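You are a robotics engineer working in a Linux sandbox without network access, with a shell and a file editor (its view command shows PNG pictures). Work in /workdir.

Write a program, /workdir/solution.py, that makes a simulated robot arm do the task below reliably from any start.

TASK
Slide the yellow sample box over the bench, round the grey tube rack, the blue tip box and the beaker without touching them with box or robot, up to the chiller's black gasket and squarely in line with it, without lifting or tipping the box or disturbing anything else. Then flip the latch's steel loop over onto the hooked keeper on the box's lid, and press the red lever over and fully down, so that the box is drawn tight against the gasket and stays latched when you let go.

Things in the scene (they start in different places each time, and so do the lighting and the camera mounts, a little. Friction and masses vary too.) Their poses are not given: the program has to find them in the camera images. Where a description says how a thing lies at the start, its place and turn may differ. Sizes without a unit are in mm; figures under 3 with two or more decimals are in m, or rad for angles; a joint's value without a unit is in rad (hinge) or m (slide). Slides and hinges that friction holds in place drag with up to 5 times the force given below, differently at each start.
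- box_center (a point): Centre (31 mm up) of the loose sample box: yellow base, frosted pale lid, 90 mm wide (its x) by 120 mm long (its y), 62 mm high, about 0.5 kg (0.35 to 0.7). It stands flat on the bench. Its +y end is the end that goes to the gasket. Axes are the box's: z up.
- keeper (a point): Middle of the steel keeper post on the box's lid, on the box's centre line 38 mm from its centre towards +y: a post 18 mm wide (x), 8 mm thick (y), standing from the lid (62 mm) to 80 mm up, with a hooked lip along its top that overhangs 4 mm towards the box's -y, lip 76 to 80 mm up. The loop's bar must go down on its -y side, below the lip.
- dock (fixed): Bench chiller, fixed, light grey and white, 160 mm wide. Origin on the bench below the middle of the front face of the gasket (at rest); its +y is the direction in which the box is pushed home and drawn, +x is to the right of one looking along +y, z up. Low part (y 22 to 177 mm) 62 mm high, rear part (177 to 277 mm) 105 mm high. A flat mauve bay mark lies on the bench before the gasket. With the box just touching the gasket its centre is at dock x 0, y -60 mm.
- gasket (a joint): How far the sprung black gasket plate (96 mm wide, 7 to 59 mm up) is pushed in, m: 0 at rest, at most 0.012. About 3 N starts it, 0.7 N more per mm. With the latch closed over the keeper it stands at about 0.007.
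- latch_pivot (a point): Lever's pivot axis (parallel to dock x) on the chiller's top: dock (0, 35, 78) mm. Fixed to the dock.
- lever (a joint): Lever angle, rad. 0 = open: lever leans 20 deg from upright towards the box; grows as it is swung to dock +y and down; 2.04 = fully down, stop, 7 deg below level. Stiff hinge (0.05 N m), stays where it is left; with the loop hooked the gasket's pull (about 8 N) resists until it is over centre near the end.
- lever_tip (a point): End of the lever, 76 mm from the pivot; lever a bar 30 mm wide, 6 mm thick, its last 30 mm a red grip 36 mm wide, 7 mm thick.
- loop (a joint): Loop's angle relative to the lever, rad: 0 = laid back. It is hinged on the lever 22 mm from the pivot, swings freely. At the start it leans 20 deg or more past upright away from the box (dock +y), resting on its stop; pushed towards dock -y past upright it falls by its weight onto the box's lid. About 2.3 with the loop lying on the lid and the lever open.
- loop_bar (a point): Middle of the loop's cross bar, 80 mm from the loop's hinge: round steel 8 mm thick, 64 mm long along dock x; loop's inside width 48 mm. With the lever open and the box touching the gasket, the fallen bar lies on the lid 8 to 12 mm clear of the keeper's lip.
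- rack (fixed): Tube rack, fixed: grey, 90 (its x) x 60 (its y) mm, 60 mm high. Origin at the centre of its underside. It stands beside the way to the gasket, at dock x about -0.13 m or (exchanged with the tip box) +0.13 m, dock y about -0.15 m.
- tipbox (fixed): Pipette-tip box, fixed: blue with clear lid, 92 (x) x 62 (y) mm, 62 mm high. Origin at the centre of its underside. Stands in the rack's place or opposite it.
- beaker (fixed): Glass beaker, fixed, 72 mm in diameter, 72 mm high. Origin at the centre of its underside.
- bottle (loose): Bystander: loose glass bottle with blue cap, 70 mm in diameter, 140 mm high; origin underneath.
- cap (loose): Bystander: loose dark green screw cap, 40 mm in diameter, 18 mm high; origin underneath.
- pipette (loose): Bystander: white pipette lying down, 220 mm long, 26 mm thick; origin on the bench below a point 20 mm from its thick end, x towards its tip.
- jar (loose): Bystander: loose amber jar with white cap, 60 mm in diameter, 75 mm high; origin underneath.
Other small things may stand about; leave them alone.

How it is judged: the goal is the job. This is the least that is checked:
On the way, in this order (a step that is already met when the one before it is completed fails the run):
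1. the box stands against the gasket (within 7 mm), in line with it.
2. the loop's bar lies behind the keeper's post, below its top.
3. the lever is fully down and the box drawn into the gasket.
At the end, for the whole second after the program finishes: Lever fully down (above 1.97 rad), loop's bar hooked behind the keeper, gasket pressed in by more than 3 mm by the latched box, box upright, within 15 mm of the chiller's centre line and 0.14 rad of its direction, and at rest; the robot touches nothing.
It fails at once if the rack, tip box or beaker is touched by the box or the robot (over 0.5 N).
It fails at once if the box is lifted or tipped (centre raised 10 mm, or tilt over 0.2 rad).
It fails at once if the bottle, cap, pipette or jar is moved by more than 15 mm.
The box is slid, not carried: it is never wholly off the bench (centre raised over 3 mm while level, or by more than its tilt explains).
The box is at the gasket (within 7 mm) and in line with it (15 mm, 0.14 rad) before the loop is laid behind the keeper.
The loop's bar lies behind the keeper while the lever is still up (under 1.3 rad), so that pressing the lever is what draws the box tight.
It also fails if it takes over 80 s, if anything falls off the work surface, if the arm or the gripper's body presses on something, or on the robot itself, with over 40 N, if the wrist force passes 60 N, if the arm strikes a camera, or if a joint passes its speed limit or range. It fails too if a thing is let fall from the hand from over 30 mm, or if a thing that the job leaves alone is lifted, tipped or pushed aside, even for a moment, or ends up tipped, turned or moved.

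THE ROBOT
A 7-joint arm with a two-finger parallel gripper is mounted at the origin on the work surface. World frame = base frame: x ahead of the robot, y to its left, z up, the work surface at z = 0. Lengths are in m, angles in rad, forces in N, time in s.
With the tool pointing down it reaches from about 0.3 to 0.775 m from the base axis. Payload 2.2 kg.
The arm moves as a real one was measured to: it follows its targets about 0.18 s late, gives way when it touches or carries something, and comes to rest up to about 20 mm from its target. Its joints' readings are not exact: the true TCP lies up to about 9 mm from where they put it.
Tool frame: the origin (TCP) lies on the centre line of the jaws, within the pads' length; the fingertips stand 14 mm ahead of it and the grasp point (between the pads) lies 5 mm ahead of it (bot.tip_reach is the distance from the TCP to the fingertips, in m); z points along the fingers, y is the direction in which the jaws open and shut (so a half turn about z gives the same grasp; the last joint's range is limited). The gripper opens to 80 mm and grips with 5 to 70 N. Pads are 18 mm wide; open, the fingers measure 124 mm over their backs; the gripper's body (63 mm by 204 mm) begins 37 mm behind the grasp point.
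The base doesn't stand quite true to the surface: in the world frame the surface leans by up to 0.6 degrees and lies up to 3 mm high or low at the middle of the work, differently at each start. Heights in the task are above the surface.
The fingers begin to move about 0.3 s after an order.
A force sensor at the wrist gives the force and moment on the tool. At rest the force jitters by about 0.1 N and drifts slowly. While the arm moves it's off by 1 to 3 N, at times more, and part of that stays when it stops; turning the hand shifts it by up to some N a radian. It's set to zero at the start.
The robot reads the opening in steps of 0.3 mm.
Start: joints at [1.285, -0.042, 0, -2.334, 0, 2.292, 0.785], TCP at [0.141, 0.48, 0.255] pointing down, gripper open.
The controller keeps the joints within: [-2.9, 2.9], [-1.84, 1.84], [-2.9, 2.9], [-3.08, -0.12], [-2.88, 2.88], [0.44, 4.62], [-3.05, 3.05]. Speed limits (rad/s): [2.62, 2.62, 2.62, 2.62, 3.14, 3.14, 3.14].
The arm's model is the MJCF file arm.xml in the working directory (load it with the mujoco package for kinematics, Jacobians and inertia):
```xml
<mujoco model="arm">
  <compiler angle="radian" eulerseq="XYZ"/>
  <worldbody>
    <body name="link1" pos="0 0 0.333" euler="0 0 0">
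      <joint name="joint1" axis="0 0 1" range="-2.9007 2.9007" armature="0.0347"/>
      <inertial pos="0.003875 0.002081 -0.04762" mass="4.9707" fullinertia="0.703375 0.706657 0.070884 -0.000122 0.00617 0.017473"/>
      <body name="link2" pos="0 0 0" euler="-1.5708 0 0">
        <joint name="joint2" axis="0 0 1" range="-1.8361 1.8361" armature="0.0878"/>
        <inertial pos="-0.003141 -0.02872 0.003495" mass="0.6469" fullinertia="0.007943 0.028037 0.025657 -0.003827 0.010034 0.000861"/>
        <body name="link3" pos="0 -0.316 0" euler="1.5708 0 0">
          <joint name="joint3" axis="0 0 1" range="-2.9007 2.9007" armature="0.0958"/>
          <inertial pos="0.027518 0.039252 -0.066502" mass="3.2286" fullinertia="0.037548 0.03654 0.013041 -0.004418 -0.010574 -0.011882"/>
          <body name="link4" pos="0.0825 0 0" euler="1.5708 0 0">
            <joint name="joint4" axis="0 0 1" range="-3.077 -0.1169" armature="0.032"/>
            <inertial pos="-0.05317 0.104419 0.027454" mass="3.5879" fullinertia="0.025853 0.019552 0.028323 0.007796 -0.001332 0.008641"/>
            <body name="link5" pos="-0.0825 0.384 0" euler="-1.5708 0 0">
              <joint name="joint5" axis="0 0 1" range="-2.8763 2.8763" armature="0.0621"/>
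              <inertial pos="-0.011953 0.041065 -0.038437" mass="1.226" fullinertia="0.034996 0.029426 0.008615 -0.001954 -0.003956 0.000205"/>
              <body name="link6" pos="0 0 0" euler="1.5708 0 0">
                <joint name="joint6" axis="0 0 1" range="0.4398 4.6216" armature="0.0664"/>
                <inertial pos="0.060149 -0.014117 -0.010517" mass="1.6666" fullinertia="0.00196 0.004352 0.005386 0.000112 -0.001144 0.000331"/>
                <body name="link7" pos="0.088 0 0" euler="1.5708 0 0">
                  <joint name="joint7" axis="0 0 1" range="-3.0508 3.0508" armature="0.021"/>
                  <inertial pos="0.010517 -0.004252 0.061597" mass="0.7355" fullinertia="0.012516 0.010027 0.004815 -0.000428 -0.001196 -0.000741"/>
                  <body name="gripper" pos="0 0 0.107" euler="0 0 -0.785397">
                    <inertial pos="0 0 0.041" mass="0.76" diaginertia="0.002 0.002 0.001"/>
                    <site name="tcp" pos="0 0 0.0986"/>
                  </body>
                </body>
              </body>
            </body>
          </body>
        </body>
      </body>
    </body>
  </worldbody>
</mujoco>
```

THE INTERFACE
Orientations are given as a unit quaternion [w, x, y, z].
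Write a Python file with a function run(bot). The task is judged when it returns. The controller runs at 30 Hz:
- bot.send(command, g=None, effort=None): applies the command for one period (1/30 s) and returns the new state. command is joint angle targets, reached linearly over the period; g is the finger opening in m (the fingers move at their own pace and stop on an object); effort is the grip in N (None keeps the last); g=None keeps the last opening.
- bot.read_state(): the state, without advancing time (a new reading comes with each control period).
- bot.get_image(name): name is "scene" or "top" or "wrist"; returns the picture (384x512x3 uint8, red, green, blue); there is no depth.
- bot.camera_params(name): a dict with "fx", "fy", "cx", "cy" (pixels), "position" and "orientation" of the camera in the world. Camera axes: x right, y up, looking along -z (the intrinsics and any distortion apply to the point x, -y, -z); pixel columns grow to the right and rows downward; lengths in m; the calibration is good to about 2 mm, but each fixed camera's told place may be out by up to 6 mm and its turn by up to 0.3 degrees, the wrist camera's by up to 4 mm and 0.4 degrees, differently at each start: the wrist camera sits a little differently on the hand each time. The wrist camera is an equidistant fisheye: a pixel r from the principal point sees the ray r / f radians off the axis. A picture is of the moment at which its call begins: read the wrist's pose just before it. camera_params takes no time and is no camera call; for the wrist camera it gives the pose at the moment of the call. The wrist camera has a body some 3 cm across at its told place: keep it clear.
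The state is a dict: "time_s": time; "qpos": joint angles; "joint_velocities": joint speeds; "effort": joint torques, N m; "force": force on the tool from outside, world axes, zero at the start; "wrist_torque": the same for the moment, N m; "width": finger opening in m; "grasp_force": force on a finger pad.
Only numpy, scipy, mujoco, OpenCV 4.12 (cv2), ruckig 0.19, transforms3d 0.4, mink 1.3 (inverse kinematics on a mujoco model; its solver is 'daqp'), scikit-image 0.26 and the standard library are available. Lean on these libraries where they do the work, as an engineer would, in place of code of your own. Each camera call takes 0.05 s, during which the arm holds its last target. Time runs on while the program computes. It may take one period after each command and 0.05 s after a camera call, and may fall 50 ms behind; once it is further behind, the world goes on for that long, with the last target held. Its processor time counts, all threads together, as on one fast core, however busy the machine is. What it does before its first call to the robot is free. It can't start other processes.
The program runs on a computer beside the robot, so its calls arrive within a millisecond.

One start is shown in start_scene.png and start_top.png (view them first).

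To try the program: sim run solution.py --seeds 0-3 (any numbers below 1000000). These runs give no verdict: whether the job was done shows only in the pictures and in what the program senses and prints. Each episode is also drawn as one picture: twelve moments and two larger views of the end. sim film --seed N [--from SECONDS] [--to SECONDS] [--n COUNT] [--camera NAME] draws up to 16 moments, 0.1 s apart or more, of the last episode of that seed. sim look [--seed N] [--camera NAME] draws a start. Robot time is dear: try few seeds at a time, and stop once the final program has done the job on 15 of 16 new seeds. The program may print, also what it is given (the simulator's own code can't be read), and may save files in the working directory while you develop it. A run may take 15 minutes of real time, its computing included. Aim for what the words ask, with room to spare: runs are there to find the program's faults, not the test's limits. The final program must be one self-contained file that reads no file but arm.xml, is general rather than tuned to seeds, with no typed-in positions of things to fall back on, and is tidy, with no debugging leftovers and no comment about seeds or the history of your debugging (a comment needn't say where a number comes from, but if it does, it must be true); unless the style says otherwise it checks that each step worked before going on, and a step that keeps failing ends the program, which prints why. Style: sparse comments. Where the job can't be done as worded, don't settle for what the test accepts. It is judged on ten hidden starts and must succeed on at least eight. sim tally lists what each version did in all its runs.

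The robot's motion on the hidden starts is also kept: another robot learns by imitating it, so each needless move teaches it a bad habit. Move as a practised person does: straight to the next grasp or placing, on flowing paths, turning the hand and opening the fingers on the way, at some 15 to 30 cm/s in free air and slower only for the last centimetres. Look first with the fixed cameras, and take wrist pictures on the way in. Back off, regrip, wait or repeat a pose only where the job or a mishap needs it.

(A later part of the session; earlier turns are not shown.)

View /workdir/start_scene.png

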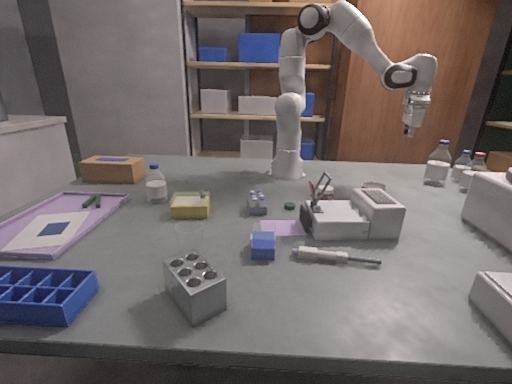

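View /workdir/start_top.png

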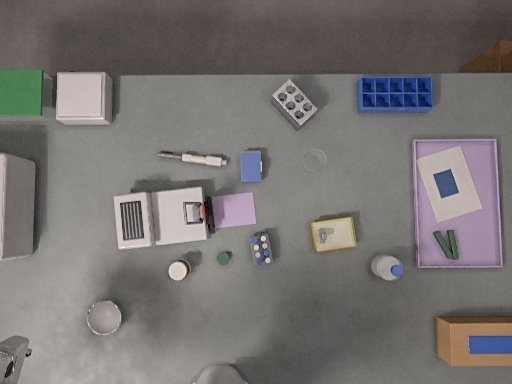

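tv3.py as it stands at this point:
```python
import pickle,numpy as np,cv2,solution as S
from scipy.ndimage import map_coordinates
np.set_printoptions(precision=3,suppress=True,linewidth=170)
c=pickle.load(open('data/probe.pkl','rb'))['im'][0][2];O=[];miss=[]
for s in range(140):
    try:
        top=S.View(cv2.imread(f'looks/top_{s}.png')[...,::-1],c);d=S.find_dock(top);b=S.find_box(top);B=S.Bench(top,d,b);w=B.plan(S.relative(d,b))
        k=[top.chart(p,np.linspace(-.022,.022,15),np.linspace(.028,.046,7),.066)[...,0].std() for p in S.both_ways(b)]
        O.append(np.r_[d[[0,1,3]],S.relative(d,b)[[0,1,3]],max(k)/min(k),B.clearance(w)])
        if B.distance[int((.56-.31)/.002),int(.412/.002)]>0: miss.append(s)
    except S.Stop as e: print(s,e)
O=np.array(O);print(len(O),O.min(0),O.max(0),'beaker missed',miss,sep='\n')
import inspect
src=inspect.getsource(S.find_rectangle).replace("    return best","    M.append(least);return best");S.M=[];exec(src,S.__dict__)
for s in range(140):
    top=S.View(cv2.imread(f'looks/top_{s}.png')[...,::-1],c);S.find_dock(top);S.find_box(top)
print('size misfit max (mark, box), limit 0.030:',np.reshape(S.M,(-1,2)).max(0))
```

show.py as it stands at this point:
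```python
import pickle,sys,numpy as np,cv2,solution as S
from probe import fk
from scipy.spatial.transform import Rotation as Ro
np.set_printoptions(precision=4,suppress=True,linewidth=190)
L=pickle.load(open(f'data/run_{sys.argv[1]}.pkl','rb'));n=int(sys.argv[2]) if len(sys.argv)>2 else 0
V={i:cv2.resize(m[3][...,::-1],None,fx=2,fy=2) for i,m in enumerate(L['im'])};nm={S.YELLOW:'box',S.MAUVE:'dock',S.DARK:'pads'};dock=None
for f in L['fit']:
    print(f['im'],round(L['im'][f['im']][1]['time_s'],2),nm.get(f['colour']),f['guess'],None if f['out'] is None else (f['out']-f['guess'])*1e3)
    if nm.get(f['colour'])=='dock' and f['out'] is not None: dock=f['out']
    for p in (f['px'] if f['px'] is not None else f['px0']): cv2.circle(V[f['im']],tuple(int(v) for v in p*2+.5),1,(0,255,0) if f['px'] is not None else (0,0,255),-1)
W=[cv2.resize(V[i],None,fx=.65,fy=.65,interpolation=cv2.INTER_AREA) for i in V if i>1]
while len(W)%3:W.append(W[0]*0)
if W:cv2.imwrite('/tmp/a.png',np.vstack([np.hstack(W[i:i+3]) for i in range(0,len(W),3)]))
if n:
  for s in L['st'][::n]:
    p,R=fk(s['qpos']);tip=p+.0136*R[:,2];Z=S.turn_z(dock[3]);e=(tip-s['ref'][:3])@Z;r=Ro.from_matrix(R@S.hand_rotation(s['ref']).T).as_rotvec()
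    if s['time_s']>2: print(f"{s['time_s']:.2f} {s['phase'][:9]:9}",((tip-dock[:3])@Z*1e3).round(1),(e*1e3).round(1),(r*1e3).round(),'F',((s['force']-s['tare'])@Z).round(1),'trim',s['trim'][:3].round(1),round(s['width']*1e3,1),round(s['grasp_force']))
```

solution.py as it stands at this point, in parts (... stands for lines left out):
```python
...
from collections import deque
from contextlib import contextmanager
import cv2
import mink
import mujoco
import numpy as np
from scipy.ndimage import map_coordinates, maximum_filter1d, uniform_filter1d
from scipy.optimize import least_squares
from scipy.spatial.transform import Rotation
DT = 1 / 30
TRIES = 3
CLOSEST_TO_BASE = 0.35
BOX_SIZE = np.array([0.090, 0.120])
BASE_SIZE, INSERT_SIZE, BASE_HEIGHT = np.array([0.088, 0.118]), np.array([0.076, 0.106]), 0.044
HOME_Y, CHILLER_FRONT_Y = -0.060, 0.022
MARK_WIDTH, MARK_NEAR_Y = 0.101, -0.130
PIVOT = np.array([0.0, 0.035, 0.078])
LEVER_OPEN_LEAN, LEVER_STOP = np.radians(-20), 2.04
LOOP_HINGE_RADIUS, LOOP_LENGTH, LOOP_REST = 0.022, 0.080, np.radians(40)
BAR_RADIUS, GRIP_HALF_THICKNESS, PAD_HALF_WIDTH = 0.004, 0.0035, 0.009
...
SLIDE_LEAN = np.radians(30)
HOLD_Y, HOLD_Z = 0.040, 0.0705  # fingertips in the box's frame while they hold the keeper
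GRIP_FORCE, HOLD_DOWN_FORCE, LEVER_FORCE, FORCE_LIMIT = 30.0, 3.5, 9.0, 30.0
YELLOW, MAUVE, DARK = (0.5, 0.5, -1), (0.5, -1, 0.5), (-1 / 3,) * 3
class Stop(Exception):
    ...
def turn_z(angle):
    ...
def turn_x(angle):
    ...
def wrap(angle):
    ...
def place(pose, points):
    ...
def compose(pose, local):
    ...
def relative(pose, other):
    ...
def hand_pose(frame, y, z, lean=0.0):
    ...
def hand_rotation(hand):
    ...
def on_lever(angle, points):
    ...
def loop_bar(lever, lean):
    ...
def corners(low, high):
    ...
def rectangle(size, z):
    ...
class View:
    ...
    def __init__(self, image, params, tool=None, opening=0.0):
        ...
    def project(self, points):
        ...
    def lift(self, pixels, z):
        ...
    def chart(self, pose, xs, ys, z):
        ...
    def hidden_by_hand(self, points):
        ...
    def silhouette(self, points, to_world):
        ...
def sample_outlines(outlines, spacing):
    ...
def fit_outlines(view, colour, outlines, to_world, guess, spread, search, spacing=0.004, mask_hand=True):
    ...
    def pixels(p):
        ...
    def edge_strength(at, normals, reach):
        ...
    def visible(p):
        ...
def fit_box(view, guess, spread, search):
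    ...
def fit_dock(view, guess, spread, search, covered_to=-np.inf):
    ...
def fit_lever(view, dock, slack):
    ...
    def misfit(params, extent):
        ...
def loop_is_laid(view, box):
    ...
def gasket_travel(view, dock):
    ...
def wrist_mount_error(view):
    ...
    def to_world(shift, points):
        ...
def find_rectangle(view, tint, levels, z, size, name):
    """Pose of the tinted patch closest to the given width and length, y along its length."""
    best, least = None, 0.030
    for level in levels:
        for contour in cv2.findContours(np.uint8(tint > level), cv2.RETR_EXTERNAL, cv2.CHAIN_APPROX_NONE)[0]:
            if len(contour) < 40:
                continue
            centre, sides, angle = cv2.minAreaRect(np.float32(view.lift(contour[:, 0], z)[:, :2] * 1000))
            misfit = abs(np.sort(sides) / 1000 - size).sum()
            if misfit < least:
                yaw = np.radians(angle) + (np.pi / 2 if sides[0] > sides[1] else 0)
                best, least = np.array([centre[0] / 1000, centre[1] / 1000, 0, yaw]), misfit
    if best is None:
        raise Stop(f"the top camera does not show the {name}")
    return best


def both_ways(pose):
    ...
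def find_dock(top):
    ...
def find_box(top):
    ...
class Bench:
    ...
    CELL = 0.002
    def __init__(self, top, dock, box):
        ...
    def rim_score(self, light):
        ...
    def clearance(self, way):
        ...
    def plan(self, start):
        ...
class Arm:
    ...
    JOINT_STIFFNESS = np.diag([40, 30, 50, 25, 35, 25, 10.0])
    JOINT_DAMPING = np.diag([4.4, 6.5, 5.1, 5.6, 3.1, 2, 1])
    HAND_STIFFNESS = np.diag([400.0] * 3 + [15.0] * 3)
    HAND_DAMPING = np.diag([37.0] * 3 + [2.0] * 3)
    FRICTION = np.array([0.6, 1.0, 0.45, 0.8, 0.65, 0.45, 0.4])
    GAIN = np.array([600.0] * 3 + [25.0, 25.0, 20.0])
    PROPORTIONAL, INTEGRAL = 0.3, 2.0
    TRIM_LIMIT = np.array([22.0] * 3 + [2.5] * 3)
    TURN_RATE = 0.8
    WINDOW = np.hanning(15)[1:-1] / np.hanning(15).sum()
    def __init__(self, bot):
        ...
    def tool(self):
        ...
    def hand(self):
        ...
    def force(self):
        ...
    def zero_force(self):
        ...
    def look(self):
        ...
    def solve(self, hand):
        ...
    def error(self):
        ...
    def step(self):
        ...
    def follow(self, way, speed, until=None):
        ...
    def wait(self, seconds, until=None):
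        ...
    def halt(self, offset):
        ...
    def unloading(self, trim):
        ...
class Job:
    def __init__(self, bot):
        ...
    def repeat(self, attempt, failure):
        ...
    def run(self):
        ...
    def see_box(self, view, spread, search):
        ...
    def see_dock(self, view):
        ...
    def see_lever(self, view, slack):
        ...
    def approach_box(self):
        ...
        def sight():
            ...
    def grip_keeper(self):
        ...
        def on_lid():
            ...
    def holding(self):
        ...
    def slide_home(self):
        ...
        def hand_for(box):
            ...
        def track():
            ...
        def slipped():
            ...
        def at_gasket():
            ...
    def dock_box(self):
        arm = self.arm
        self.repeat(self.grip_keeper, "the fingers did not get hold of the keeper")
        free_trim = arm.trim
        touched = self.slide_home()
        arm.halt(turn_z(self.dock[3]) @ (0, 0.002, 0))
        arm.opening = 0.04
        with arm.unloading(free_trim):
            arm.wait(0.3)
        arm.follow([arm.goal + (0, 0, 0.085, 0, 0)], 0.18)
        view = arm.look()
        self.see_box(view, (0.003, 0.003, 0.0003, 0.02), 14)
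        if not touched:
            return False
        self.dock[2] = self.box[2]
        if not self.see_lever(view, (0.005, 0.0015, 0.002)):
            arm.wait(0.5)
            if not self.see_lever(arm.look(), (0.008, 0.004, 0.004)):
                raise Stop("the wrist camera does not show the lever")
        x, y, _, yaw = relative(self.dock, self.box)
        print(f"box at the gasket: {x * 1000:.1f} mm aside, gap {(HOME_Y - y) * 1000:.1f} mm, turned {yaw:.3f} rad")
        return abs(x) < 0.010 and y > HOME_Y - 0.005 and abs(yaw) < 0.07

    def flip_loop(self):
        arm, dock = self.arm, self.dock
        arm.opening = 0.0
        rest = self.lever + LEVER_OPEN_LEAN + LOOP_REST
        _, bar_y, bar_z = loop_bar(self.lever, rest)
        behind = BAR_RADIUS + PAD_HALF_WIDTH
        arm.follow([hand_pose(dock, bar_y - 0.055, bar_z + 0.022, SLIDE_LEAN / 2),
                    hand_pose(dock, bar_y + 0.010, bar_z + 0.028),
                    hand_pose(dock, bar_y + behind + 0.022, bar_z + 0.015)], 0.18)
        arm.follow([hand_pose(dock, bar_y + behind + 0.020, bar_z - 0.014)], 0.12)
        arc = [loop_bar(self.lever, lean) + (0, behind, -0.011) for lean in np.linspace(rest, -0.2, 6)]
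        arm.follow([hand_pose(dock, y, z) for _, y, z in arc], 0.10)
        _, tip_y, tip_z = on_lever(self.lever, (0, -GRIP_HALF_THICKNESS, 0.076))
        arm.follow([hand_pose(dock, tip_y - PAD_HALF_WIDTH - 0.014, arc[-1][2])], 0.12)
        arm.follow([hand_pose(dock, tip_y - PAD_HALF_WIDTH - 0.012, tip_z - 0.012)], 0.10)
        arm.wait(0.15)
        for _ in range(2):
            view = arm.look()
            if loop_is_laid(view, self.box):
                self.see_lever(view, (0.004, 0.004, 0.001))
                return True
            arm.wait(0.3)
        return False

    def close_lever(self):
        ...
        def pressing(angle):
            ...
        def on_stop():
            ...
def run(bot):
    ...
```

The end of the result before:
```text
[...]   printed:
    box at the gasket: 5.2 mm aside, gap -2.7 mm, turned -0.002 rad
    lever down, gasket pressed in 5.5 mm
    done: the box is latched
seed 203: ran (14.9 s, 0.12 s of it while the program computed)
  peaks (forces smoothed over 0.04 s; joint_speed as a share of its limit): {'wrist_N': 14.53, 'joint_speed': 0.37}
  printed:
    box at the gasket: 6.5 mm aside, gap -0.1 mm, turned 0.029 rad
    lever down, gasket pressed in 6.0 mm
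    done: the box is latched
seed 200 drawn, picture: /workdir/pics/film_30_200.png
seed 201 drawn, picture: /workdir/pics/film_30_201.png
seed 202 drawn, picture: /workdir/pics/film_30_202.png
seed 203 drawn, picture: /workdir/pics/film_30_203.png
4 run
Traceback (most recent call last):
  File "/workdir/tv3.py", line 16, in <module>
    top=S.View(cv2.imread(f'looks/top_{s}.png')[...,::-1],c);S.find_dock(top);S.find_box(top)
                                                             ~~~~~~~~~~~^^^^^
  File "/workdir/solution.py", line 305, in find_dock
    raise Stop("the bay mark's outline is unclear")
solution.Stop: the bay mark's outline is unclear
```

```bash
cd /workdir; python - <<'E'
s=open('solution.py').read()
def rep(a,b):
    global s
    assert s.count(a)==1,(s.count(a),a); s=s.replace(a,b)
rep('''            centre, sides, angle = cv2.minAreaRect(np.float32(view.lift(contour[:, 0], z)[:, :2] * 1000))
            misfit = abs(np.sort(sides) / 1000 - size).sum()
            if misfit < least:
''','''            outline = np.float32(view.lift(contour[:, 0], z)[:, :2] * 1000)
            centre, sides, angle = cv2.minAreaRect(outline)
            misfit = abs(np.sort(sides) / 1000 - size).sum()
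            if misfit < least and cv2.contourArea(outline) > 0.85 * np.prod(sides):
''')
open('solution.py','w').write(s)
E
python tv3.py; cat solution.py hook.py > dev.py; sim run dev.py --seeds 203 | grep -v drawn | tee /tmp/o; python show.py $(grep -o 'log .*' /tmp/o | cut -c5-) 2 | awk '!/^[0-9]+\.[0-9]+ / || ($1>4 && $1<8.6)'
```

View /tmp/a.png

```text
no beaker seen near the way
no beaker seen near the way
no beaker seen near the way
140
[ 0.531 -0.057 -0.087 -0.123 -0.381 -0.256  3.167  0.023]
[ 0.656  0.25   0.124 -0.07  -0.315  0.257 21.619  0.035]
beaker missed
[11, 31, 83, 96, 106, 107, 131]
size misfit max (mark, box), limit 0.030: [0.021 0.02 ]
seed 203: ran (14.87 s, 0.09 s of it while the program computed)
  peaks (forces smoothed over 0.04 s; joint_speed as a share of its limit): {'wrist_N': 14.49, 'joint_speed': 0.37}
  printed:
      [lever] (array([-2.5, -0.1, -0.8]), np.float64(0.09))
    box at the gasket: 6.8 mm aside, gap -0.3 mm, turned 0.028 rad
      [bar] 0.333 15
      [lever] (array([ 2.9, -2.4, -1.2]), np.float64(0.152))
      [lever] (array([ 2.4,  7.1, -0.1]), np.float64(2.05))
    lever down, gasket pressed in 5.5 mm
    done: the box is latched
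    log 050300
1 run
1 0.05 pads [0. 0. 0.] [ 0.8777 -0.2462 -4.206 ]
0 0.0 dock [ 0.5801  0.0793  0.     -0.0206] [-0.7142 -2.4051  0.     11.9658]
2 2.59 box [ 0.4706 -0.2483  0.     -0.0206] [  3.2156 -20.9342   5.2213 -72.2057]
2 2.59 dock [ 0.5826  0.056   0.0052 -0.0086] [ 11.1712   1.0774   6.3796 -40.5895]
3 3.31 box [ 0.481  -0.2674  0.0052 -0.0522] [-4.2726 -1.4022 -4.0904  9.9111]
4 5.66 box [ 0.574  -0.1831  0.002  -0.0124] [ 0.7217  1.2184  0.8869 -9.2114]
4 5.66 dock [ 0.5876  0.0635  0.0116 -0.0086] [-0.4204 -2.8525 -8.3963 -4.6493]
5 6.31 box [ 0.5867 -0.0891  0.0024 -0.011 ] [0.1424 0.0319 0.167  1.4589]
5 6.31 dock [ 0.5872  0.0607  0.0032 -0.0132] [ 1.0534  0.      0.2532 -0.8517]
6 7.96 box [ 0.5893  0.0008  0.0022 -0.009 ] [ 2.4082  0.0243  0.1112 23.0083]
4.06 grip_keep [-106.6 -290.8   73.8] [-1.6 -0.   0.7] [ -0.  25. -34.] F [ 0.   0.6 -0. ] trim [-0.1 -0.7  3.2] 44.4 0
4.12 grip_keep [-107.  -290.6   70.8] [-1.6  0.3  0.3] [ -1.  25. -33.] F [-0.3  0.6 -0.2] trim [ 0.  -0.7  3.1] 37.7 0
4.19 grip_keep [-107.2 -290.5   69.1] [-1.6  0.5  0.2] [ -1.  26. -33.] F [-0.   0.4 -0.2] trim [ 0.1 -0.8  3.1] 34.8 0
4.26 grip_keep [-107.2 -290.4   68.7] [-1.5  0.6  0.4] [ -1.  27. -33.] F [-0.   0.5 -0.2] trim [ 0.3 -0.8  3.1] 33.1 0
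4.33 grip_keep [-107.2 -290.4   68.7] [-1.5  0.6  0.5] [ -1.  26. -33.] F [-0.2  0.7  0.1] trim [ 0.4 -0.9  3.1] 27.9 0
4.39 grip_keep [-107.2 -290.4   68.7] [-1.5  0.6  0.5] [ -1.  26. -33.] F [-0.1 -0.1 -0.3] trim [ 0.5 -0.9  3. ] 21.6 0
4.46 grip_keep [-107.2 -290.4   68.7] [-1.5  0.6  0.5] [ -1.  26. -33.] F [ 0.5 -0.2 -0.4] trim [ 0.6 -1.   3. ] 17.6 30
4.53 slide_hom [-107.2 -290.4   68.7] [-1.5  0.6  0.5] [ -1.  26. -33.] F [-0.  -0.1 -1.2] trim [ 0.7 -1.   2.4] 17.6 30
4.59 slide_hom [-107.2 -290.4   68.6] [-1.5  0.6  0.4] [ -1.  27. -33.] F [-0.4 -0.4  2.9] trim [ 0.9 -1.1  2. ] 17.6 30
4.66 slide_hom [-107.  -290.4   68.6] [-1.9  0.4  0.4] [ -1.  26. -33.] F [-2.6  0.   4.8] trim [ 1.  -1.1  2. ] 17.6 30
4.72 slide_hom [-105.1 -290.2   68.6] [-2.2 -0.2  0.4] [ -1.  24. -32.] F [-2.9 -0.4  3.9] trim [ 1.2 -1.1  2.1] 17.6 30
4.79 slide_hom [-100.4 -289.5   68.6] [-2.2 -1.3  0.5] [ -2.  20. -31.] F [-3.  -1.   4.2] trim [ 1.3 -1.1  2.2] 17.6 30
4.86 slide_hom [ -93.  -287.9   68.7] [-1.9 -2.5  0.5] [ -4.  17. -32.] F [-3.1 -1.7  4.1] trim [ 1.5 -1.   2.2] 17.6 30
4.92 slide_hom [ -84.1 -285.    68.8] [-1.5 -3.3  0.6] [ -4.  16. -34.] F [-2.  -1.5  4.5] trim [ 1.6 -0.7  2.3] 17.6 30
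4.99 slide_hom [ -74.7 -280.6   68.8] [-1.  -3.5  0.7] [ -4.  15. -34.] F [-1.  -1.5  4.4] trim [ 1.8 -0.5  2.4] 17.6 30
5.06 slide_hom [ -65.3 -275.    68.9] [-0.2 -3.   0.7] [ -3.  15. -35.] F [-1.  -2.   3.2] trim [ 1.8 -0.2  2.5] 17.6 30
5.12 slide_hom [ -56.3 -268.4   68.9] [ 0.7 -2.1  0.7] [ -2.  14. -36.] F [-1.1 -1.1  4.4] trim [1.8 0.  2.5] 17.6 30
5.19 slide_hom [ -47.8 -261.1   68.9] [ 1.5 -1.   0.8] [ -1.  13. -37.] F [-0.5 -2.1  4.4] trim [1.8 0.2 2.6] 17.6 30
5.26 slide_hom [ -40.2 -253.5   69. ] [ 1.8 -0.2  0.8] [  1.  14. -37.] F [-0.5 -1.   3.9] trim [1.6 0.2 2.7] 17.6 30
5.33 slide_hom [ -33.7 -245.5   69. ] [1.6 0.4 0.8] [  2.  14. -37.] F [-0.8 -0.9  4. ] trim [1.5 0.2 2.8] 17.6 30
5.39 slide_hom [ -28.1 -237.5   69. ] [1.1 0.6 0.8] [  3.  16. -36.] F [-0.2 -0.8  4.3] trim [1.4 0.2 2.9] 17.6 30
5.46 slide_hom [ -23.1 -229.5   69. ] [0.7 0.3 0.8] [  4.  17. -35.] F [-0.2 -0.7  4. ] trim [1.3 0.2 3. ] 17.6 30
5.53 slide_hom [ -18.5 -221.4   69. ] [ 0.4 -0.3  0.8] [  4.  17. -35.] F [-0.4 -0.8  2.5] trim [1.2 0.2 3. ] 17.6 30
5.59 slide_hom [ -14.6 -212.9   69. ] [ 0.1 -0.9  0.8] [  3.  17. -35.] F [-1.5 -1.1  2.4] trim [1.2 0.2 2.9] 17.6 30
5.66 slide_hom [ -10.9 -203.9   69. ] [ 0.2 -1.2  0.8] [  3.  17. -35.] F [-0.4 -1.1  1.7] trim [1.2 0.3 2.8] 17.6 30
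5.78 slide_hom [  -5.2 -187.6   68.9] [1.6 0.8 0.7] [  3.  17. -35.] F [-0.6 -0.2  4.8] trim [1.2 0.5 2.7] 17.6 30
5.84 slide_hom [  -2.6 -178.9   68.9] [ 2.1 -0.   0.7] [  4.  17. -34.] F [ 0.3 -1.3  3.6] trim [1.1 0.4 2.9] 17.6 30
5.91 slide_hom [  -0.8 -170.3   68.9] [ 2.4 -0.8  0.7] [  4.  17. -35.] F [ 0.6 -1.2  4.1] trim [0.9 0.4 2.9] 17.6 30
5.97 slide_hom [  -0.  -161.6   68.8] [ 2.4 -1.5  0.6] [  4.  17. -35.] F [-0.4 -1.1  3.9] trim [0.7 0.5 2.9] 17.6 30
6.04 slide_hom [   0.1 -152.3   68.8] [ 2.3 -1.7  0.6] [  4.  17. -35.] F [-0.9 -1.2  3.1] trim [0.5 0.6 3. ] 17.6 30
6.11 slide_hom [  -0.1 -142.5   68.7] [ 2.1 -1.5  0.5] [  4.  18. -35.] F [ 0.  -0.8  3.4] trim [0.3 0.8 3. ] 17.6 30
6.17 slide_hom [  -0.3 -132.1   68.6] [ 1.8 -1.   0.5] [  5.  19. -34.] F [ 0.5 -0.8  4.1] trim [0.2 0.9 3.1] 17.6 30
6.24 slide_hom [  -0.5 -121.5   68.6] [ 1.5 -0.5  0.4] [  5.  19. -33.] F [-0.5 -0.6  3.7] trim [0.1 1.  3.1] 17.6 30
6.31 slide_hom [  -0.7 -111.    68.6] [1.4 0.  0.4] [  5.  20. -33.] F [-0.7 -1.1  3.6] trim [-0.1  1.   3.2] 17.6 30
6.42 slide_hom [ -0.9 -93.6  68.5] [1.1 2.5 0.3] [  3.  20. -32.] F [-0.4 -0.9  3.3] trim [-0.2  1.1  3.2] 17.6 30
6.49 slide_hom [ -1.1 -84.8  68.4] [0.9 1.5 0.3] [  3.  21. -32.] F [ 0.4 -1.5  2.5] trim [-0.3  0.9  3.1] 17.6 30
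6.56 slide_hom [ -1.1 -76.7  68.4] [0.9 0.3 0.2] [  3.  20. -33.] F [-0.3 -1.3  3.6] trim [-0.3  0.8  3.1] 17.6 30
6.62 slide_hom [ -0.9 -69.2  68.4] [ 0.9 -0.8  0.2] [  3.  20. -34.] F [-0.3 -1.7  3.8] trim [-0.4  0.8  3.1] 17.6 30
6.69 slide_hom [ -0.6 -61.6  68.4] [ 0.9 -1.4  0.2] [  3.  20. -34.] F [-0.3 -2.2  3.7] trim [-0.5  0.9  3.1] 17.6 30
6.76 slide_hom [ -0.3 -53.8  68.3] [ 0.9 -1.4  0.2] [  4.  20. -34.] F [ 0.1 -1.4  3.4] trim [-0.5  1.   3.2] 17.6 30
6.83 slide_hom [ -0.2 -45.9  68.3] [ 1.  -1.   0.1] [  4.  20. -34.] F [-0.2 -1.2  3.7] trim [-0.6  1.1  3.2] 17.6 30
6.89 slide_hom [ -0.  -38.5  68.3] [ 1.1 -0.2  0.1] [  5.  20. -34.] F [-0.9 -0.9  4.1] trim [-0.7  1.2  3.2] 17.6 30
6.96 slide_hom [  0.1 -32.3  68.2] [1.3 0.7 0.1] [  5.  20. -33.] F [-1.2 -0.4  4.2] trim [-0.8  1.2  3.3] 17.6 30
7.03 slide_hom [  0.4 -27.5  68.2] [1.5 1.5 0.1] [  6.  20. -33.] F [-0.5 -0.8  3.8] trim [-0.9  1.1  3.4] 17.6 30
7.09 slide_hom [  0.5 -24.1  68.2] [1.6 1.9 0.1] [  6.  20. -32.] F [ 0.1 -1.   3.3] trim [-1.   1.   3.4] 17.6 30
7.16 slide_hom [  0.5 -21.8  68.2] [1.7 1.6 0. ] [  6.  20. -30.] F [-0.2 -0.9  3.7] trim [-1.1  0.8  3.4] 17.6 30
7.22 dock_box  [  0.5 -21.1  68.2] [1.7 0.2 0. ] [  5.  20. -30.] F [-1.3 -2.5  5.2] trim [-0.7  0.2  3.3] 17.6 30
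7.29 dock_box  [  0.6 -21.3  68.3] [ 1.8 -2.1  0.1] [  4.  19. -31.] F [-1.5 -0.5  2.5] trim [-0.  -0.4  3.1] 17.6 30
7.36 dock_box  [  0.8 -21.5  68.3] [ 1.9 -2.3  0.2] [  4.  19. -34.] F [-0.5 -0.7  0.8] trim [ 0.3 -0.7  3. ] 17.6 30
7.42 dock_box  [  0.8 -21.5  68.3] [ 1.7 -2.3  0.1] [  4.  19. -34.] F [-1.9 -0.9  2.4] trim [ 0.5 -0.8  3. ] 17.6 30
7.49 dock_box  [  1.  -21.5  68.4] [ 1.4 -2.3  0.2] [  3.  19. -34.] F [-1.5 -1.2  1. ] trim [ 0.6 -0.9  3. ] 17.6 30
7.56 dock_box  [  1.1 -21.3  68.4] [ 1.  -2.2  0.2] [  2.  19. -33.] F [-0.3 -0.2 -0.3] trim [ 0.5 -0.7  3. ] 21.0 0
7.62 dock_box  [  1.2 -20.7  68.5] [ 0.8 -1.5  0.3] [  1.  18. -32.] F [ 0.1  0.  -0.3] trim [ 0.4 -0.5  3. ] 26.8 0
7.69 dock_box  [  1.3 -19.8  69. ] [ 0.8 -0.7  0. ] [  1.  18. -30.] F [-0.6  0.1 -0.7] trim [ 0.3 -0.4  2.9] 33.1 0
7.76 dock_box  [  2.3 -19.   71.7] [ 1.8  0.1 -0.1] [  0.  15. -30.] F [ 0.1 -0.7 -0.7] trim [ 0.2 -0.4  3. ] 38.3 0
7.83 dock_box  [  3.2 -18.3  77.7] [ 2.7  0.8 -0.1] [  1.  12. -33.] F [-0.1 -0.3 -1.1] trim [ 0.1 -0.4  3. ] 39.5 0
7.89 dock_box  [  3.7 -17.8  86.9] [ 3.1  1.3 -0.1] [  4.  10. -35.] F [ 0.1  0.3 -1.4] trim [-0.2 -0.5  3. ] 40.0 0
7.96 dock_box  [  3.5 -17.7  98.1] [ 3.   1.4 -0.1] [  5.  11. -37.] F [ 0.3  0.5 -1.4] trim [-0.4 -0.6  3. ] 40.0 0
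8.07 flip_loop [  2.6 -18.4 118.8] [2.  0.7 2.6] [  5.  12. -38.] F [0.  0.4 0.2] trim [-0.6 -0.7  3.1] 40.0 0
8.14 flip_loop [  2.  -18.7 129.5] [1.5 0.3 1.4] [  6.  12. -38.] F [ 0.2 -0.9  0.3] trim [-0.8 -0.7  2.9] 40.0 0
8.21 flip_loop [  1.4 -18.4 139.9] [ 0.9 -0.1  0.2] [  5.  13. -37.] F [ 0.3 -1.3 -0.8] trim [-0.9 -0.7  2.8] 40.0 0
8.28 flip_loop [  0.6 -16.5 149.6] [ 0.5 -0.3 -0.9] [  5.  14. -37.] F [ 0.6 -0.6 -0.1] trim [-1.  -0.7  2.8] 40.0 0
8.34 flip_loop [ -0.3 -12.7 158.7] [-0.2 -0.1 -1.4] [  6.  17. -35.] F [-0.2 -0.7 -0.1] trim [-1.  -0.7  2.9] 38.9 0
8.41 flip_loop [ -1.   -7.7 167.3] [-0.3  0.1 -1.4] [  7.  17. -35.] F [ 0.1 -0.3  0.1] trim [-1.  -0.7  3. ] 33.7 0
8.47 flip_loop [ -1.4  -1.9 175.4] [-0.   0.3 -1.1] [  7.  16. -36.] F [-0.3  0.3 -0. ] trim [-0.9 -0.7  3.1] 27.6 0
8.54 flip_loop [ -1.5   4.9 182.7] [ 0.4  0.5 -0.7] [  6.  13. -38.] F [ 0.  -0.3  0.7] trim [-0.9 -0.8  3.2] 21.0 0
```

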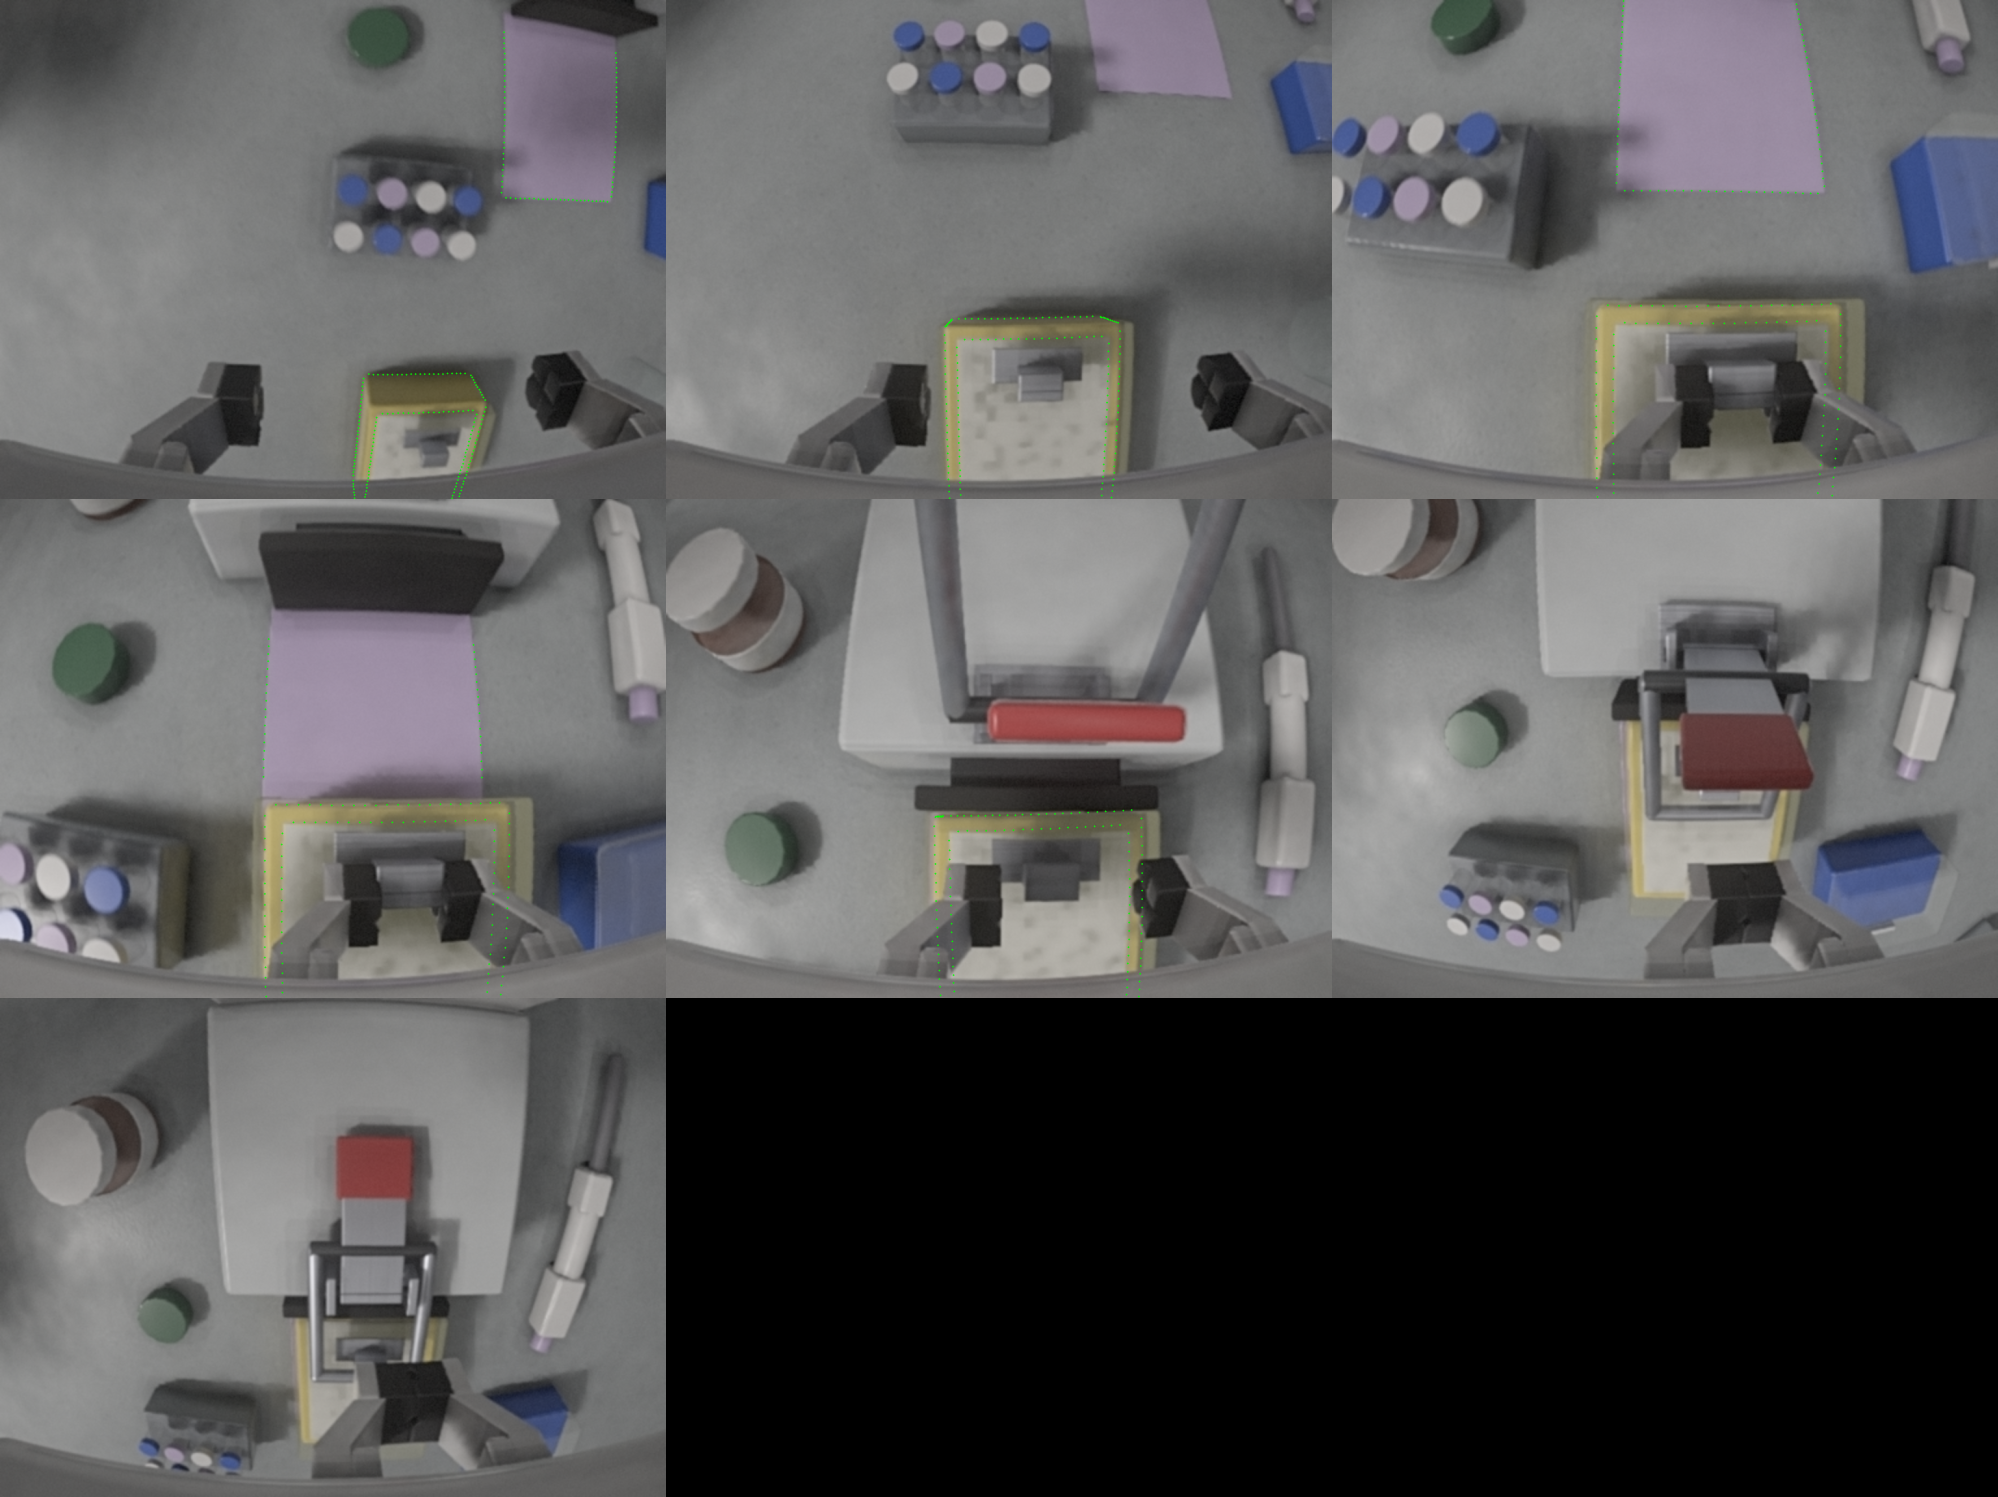

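```bash
cd /workdir; python - <<'E'
s=open('solution.py').read()
a=s.index("        if not touched:\n");b=s.index("    def flip_loop")
s=s[:a]+'''        x, y, _, yaw = relative(self.dock, self.box)
        if not (touched and abs(x) < 0.009 and y > HOME_Y - 0.005 and abs(yaw) < 0.07):
            return False
        print(f"box at the gasket, {x * 1000:.1f} mm aside and turned {yaw:.3f} rad")
        self.dock[2] = self.box[2]
        if not self.see_lever(view, (0.005, 0.0015, 0.002)):
            arm.wait(0.5)
            if not self.see_lever(arm.look(), (0.008, 0.004, 0.004)):
                raise Stop("the wrist camera does not show the lever")
        return True

'''+s[b:]
s=s.replace('''                self.see_lever(view, (0.004, 0.004, 0.001))
''','''                print("loop behind the keeper")
                self.see_lever(view, (0.004, 0.004, 0.001))
''')
open('solution.py','w').write(s)
E
sed -n '/^class Job/,$p' solution.py; md5sum solution.py; sim run solution.py --seeds 300-303
```

```text
class Job:
    def __init__(self, bot):
        self.arm = arm = Arm(bot)
        top = View(bot.get_image("top"), bot.camera_params("top"))
        arm.mount_error = wrist_mount_error(arm.look())
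        self.dock, self.box = find_dock(top), find_box(top)
        self.bench = Bench(top, self.dock, self.box)
        self.bench.plan(relative(self.dock, self.box))  # stop before moving if the way is blocked
        self.lever = None

    def repeat(self, attempt, failure):
        for _ in range(TRIES):
            if attempt():
                return
            print(failure)
        raise Stop(f"{failure}, {TRIES} times")

    def run(self):
        self.approach_box()
        self.repeat(self.dock_box, "the box did not get home to the gasket")
        self.repeat(self.flip_loop, "the loop does not lie behind the keeper")
        self.repeat(self.close_lever, "the latch did not close on the box")

    def see_box(self, view, spread, search):
        box = fit_box(view, self.box, spread, search)
        if box is not None:
            self.box = box
        return box is not None

    def see_dock(self, view):
        front = relative(self.dock, self.box)[1] + BOX_SIZE[1] / 2 + 0.008
        if front < MARK_NEAR_Y:
            dock = fit_dock(view, self.dock, (0.01, 0.01, 0.005, 0.03), 24)
        else:
            dock = fit_dock(view, self.dock, (0.005, 0, 0.001, 0.005), 14, min(front, -0.045))
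        if dock is not None:
            self.dock = dock
        return dock is not None

    def see_lever(self, view, slack):
        fit = fit_lever(view, self.dock, np.array(slack))
        if fit is not None:
            self.dock, self.lever = fit
        return fit is not None

    def approach_box(self):
        arm, from_above = self.arm, self.box

        def sight():
            view = arm.look()
            if not self.see_box(view, (0.02, 0.02, 0.01, 0.05), 44):
                arm.wait(0.2)
                return False
            self.dock[:3] += self.box[:3] - from_above[:3]
            heading = self.dock[3]
            if self.see_dock(view):
                # Where the cameras differ on the dock's heading, put it down to the last joint's reading.
                turn = np.clip(wrap(heading - self.dock[3]), -0.05, 0.05)
                arm.twist[6] = -turn
                as_read, turned = np.r_[view.tool[0], 0], np.r_[view.tool[0], turn]
                self.box, self.dock = (compose(turned, relative(as_read, pose)) for pose in (self.box, self.dock))
            return True

        way = np.linspace(arm.goal, hand_pose(self.box, 0.080, 0.185, SLIDE_LEAN / 4), 20)
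        way[:, :2] *= np.maximum(1, CLOSEST_TO_BASE / np.linalg.norm(way[:, :2], axis=1, keepdims=True))
        arm.follow(way, 0.30)
        self.repeat(sight, "the wrist camera does not show the box")

    def grip_keeper(self):
        arm = self.arm
        arm.opening = 0.08
        arm.follow([hand_pose(self.box, HOLD_Y + 0.004, HOLD_Z + 0.048, SLIDE_LEAN)], 0.20)
        arm.follow([hand_pose(self.box, HOLD_Y, HOLD_Z + 0.026, SLIDE_LEAN)], 0.11)
        arm.wait(1.0, lambda: arm.state["width"] > 0.075)
        if not self.see_box(arm.look(), (0.005, 0.005, 0.005, 0.03), 14):
            return False
        arm.opening = 0.034
        arm.zero_force()

        def on_lid():
            return arm.force()[2] > 5

        bumped = arm.follow([hand_pose(self.box, HOLD_Y, HOLD_Z, SLIDE_LEAN)], 0.06, on_lid)
        arm.wait(0.1)
        arm.opening = 0.0
        arm.wait(1.0, lambda: on_lid() or arm.state["width"] < 0.027)
        if bumped or on_lid():
            arm.halt((0, 0, 0.003))
            arm.wait(0.4)
        else:
            arm.zero_force()
        arm.wait(1.0, lambda: arm.state["grasp_force"] > 0.7 * GRIP_FORCE or arm.state["width"] < 0.01)
        if not self.holding():
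            arm.opening = 0.08
            arm.wait(0.5)
            return False
        return True

    def holding(self):
        return abs(self.arm.state["width"] - 0.018) < 0.004

    def slide_home(self):
        """Drag the box by its keeper until the gasket is felt, bearing down lightly to keep it on the bench."""
        arm, height = self.arm, self.arm.goal[2]
        hold = relative(self.box, arm.goal) * (0, 1, 1, 0)
        pushes = deque(maxlen=20)

        def hand_for(box):
            x, y, _, yaw = compose(compose(self.dock, box), hold)
            return np.array([x, y, height, yaw, SLIDE_LEAN])

        def track():
            self.box = compose(arm.hand(), relative(hold, np.zeros(4)))
            return -(arm.force() @ turn_z(self.dock[3]))[1]

        def slipped():
            pushes.append(track())
            return not self.holding()

        def at_gasket():
            extra = track() - max(1.0, np.median(pushes))
            return extra > (2.2 if relative(self.dock, self.box)[1] > HOME_Y - 0.0025 else 5.0)

        arm.hold_down = HOLD_DOWN_FORCE
        way = self.bench.plan(relative(self.dock, self.box))[1:]
        for look_at in (-0.20, -0.10):
            stretch, way = way[way[:, 1] < look_at], way[way[:, 1] >= look_at]
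            if len(stretch) == 0:
                continue
            if arm.follow(map(hand_for, stretch), 0.15, slipped):
                return False
            view = arm.look()
            track()
            if self.see_box(view, (0.002, 0.002, 0.001, 0.03), 10):
                hold = relative(self.box, arm.hand())
            self.see_dock(view)
        for stretch, speed in ((way, 0.12), ([(0, HOME_Y - 0.003, 0, 0)], 0.05)):
            if arm.follow(map(hand_for, stretch), speed, slipped):
                return False
        return arm.follow([hand_for((0, HOME_Y + 0.014, 0, 0))], 0.03, at_gasket) or arm.wait(0.8, at_gasket)

    def dock_box(self):
        arm = self.arm
        self.repeat(self.grip_keeper, "the fingers did not get hold of the keeper")
        free_trim = arm.trim
        touched = self.slide_home()
        arm.halt(turn_z(self.dock[3]) @ (0, 0.002, 0))
        arm.opening = 0.04
        with arm.unloading(free_trim):
            arm.wait(0.3)
        arm.follow([arm.goal + (0, 0, 0.085, 0, 0)], 0.18)
        view = arm.look()
        self.see_box(view, (0.003, 0.003, 0.0003, 0.02), 14)
        x, y, _, yaw = relative(self.dock, self.box)
        if not (touched and abs(x) < 0.009 and y > HOME_Y - 0.005 and abs(yaw) < 0.07):
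            return False
        print(f"box at the gasket, {x * 1000:.1f} mm aside and turned {yaw:.3f} rad")
        self.dock[2] = self.box[2]
        if not self.see_lever(view, (0.005, 0.0015, 0.002)):
            arm.wait(0.5)
            if not self.see_lever(arm.look(), (0.008, 0.004, 0.004)):
                raise Stop("the wrist camera does not show the lever")
        return True

    def flip_loop(self):
        arm, dock = self.arm, self.dock
        arm.opening = 0.0
        rest = self.lever + LEVER_OPEN_LEAN + LOOP_REST
        _, bar_y, bar_z = loop_bar(self.lever, rest)
        behind = BAR_RADIUS + PAD_HALF_WIDTH
        arm.follow([hand_pose(dock, bar_y - 0.055, bar_z + 0.022, SLIDE_LEAN / 2),
                    hand_pose(dock, bar_y + 0.010, bar_z + 0.028),
                    hand_pose(dock, bar_y + behind + 0.022, bar_z + 0.015)], 0.18)
        arm.follow([hand_pose(dock, bar_y + behind + 0.020, bar_z - 0.014)], 0.12)
        arc = [loop_bar(self.lever, lean) + (0, behind, -0.011) for lean in np.linspace(rest, -0.2, 6)]
        arm.follow([hand_pose(dock, y, z) for _, y, z in arc], 0.10)
        _, tip_y, tip_z = on_lever(self.lever, (0, -GRIP_HALF_THICKNESS, 0.076))
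        arm.follow([hand_pose(dock, tip_y - PAD_HALF_WIDTH - 0.014, arc[-1][2])], 0.12)
        arm.follow([hand_pose(dock, tip_y - PAD_HALF_WIDTH - 0.012, tip_z - 0.012)], 0.10)
        arm.wait(0.15)
        for _ in range(2):
            view = arm.look()
            if loop_is_laid(view, self.box):
                print("loop behind the keeper")
                self.see_lever(view, (0.004, 0.004, 0.001))
                return True
            arm.wait(0.3)
        return False

    def close_lever(self):
        arm, dock = self.arm, self.dock

        def pressing(angle):
            """The fingertips' front edge leads; past level their rear edge bears on the grip."""
            _, y, z = on_lever(angle, (0, -GRIP_HALF_THICKNESS, 0.064 + 0.003 * angle))
            past_level = max(0.0, angle + LEVER_OPEN_LEAN - np.pi / 2)
            return hand_pose(dock, y - PAD_HALF_WIDTH, z + 2 * PAD_HALF_WIDTH * np.tan(past_level))

        loads = deque([0.0], maxlen=3)

        def on_stop():
            loads.append(arm.force()[2])
            return min(loads) > LEVER_FORCE

        arm.zero_force()
        free_trim, down = arm.trim, pressing(LEVER_STOP)
        arm.follow(map(pressing, np.linspace(min(self.lever + 0.1, 1.7), LEVER_STOP - 0.2, 16)), 0.10)
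        pressed = arm.follow([down, down - (0, 0, 0.016, 0, 0)], 0.04, on_stop) or arm.wait(0.8, on_stop)
        pressed = pressed and abs(arm.hand()[2] - down[2]) < 0.011
        arm.halt((0, 0, 0))
        with arm.unloading(free_trim):
            arm.follow([down + (0, 0, 0.03, 0, 0)], 0.16)
        arm.follow([hand_pose(dock, 0.065, 0.175)], 0.18)
        arm.wait(0.45)

        view = arm.look()
        if not self.see_lever(view, (0.004, 0.005, 0.002)):
            raise Stop("the wrist camera does not show the lever")
        if not pressed or self.lever < LEVER_STOP - 0.25:
            before = pressing(self.lever - 0.3)
            arm.follow([np.r_[before[:2], arm.goal[2:]], before], 0.15)
            return False
        travel = gasket_travel(view, self.dock)
        print(f"lever down, gasket pressed in {travel * 1000:.1f} mm")
        if travel < 0.003:
            raise Stop("the lever is down but has not drawn the box into the gasket")
        return True


def run(bot):
    try:
        Job(bot).run()
        print("done: the box is latched")
    except Stop as reason:
        print(f"stopped: {reason}")
f255ded3bbb66993f056995498356e64  solution.py
seed 300: ran (15.25 s, 0.13 s of it while the program computed)
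  peaks (forces smoothed over 0.04 s; joint_speed as a share of its limit): {'wrist_N': 13.81, 'joint_speed': 0.37}
  printed:
    box at the gasket, 3.2 mm aside and turned 0.028 rad
    loop behind the keeper
    lever down, gasket pressed in 5.0 mm
    done: the box is latched
seed 301: ran (14.66 s, 0.14 s of it while the program computed)
  peaks (forces smoothed over 0.04 s; joint_speed as a share of its limit): {'wrist_N': 15.64, 'joint_speed': 0.36}
  printed:
    box at the gasket, 2.7 mm aside and turned -0.003 rad
    loop behind the keeper
    lever down, gasket pressed in 5.5 mm
    done: the box is latched
seed 302: ran (15.54 s, 0.12 s of it while the program computed)
  peaks (forces smoothed over 0.04 s; joint_speed as a share of its limit): {'wrist_N': 14.79, 'joint_speed': 0.37}
  printed:
    box at the gasket, 2.3 mm aside and turned 0.009 rad
    loop behind the keeper
    lever down, gasket pressed in 5.5 mm
    done: the box is latched
seed 303: ran (15.12 s, 0.13 s of it while the program computed)
  peaks (forces smoothed over 0.04 s; joint_speed as a share of its limit): {'wrist_N': 14.35, 'joint_speed': 0.42}
  printed:
    box at the gasket, -0.0 mm aside and turned -0.008 rad
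    loop behind the keeper
    lever down, gasket pressed in 5.5 mm
    done: the box is latched
seed 300 drawn, picture: /workdir/pics/film_35_300.png
seed 301 drawn, picture: /workdir/pics/film_35_301.png
seed 302 drawn, picture: /workdir/pics/film_35_302.png
seed 303 drawn, picture: /workdir/pics/film_35_303.png
4 run
```

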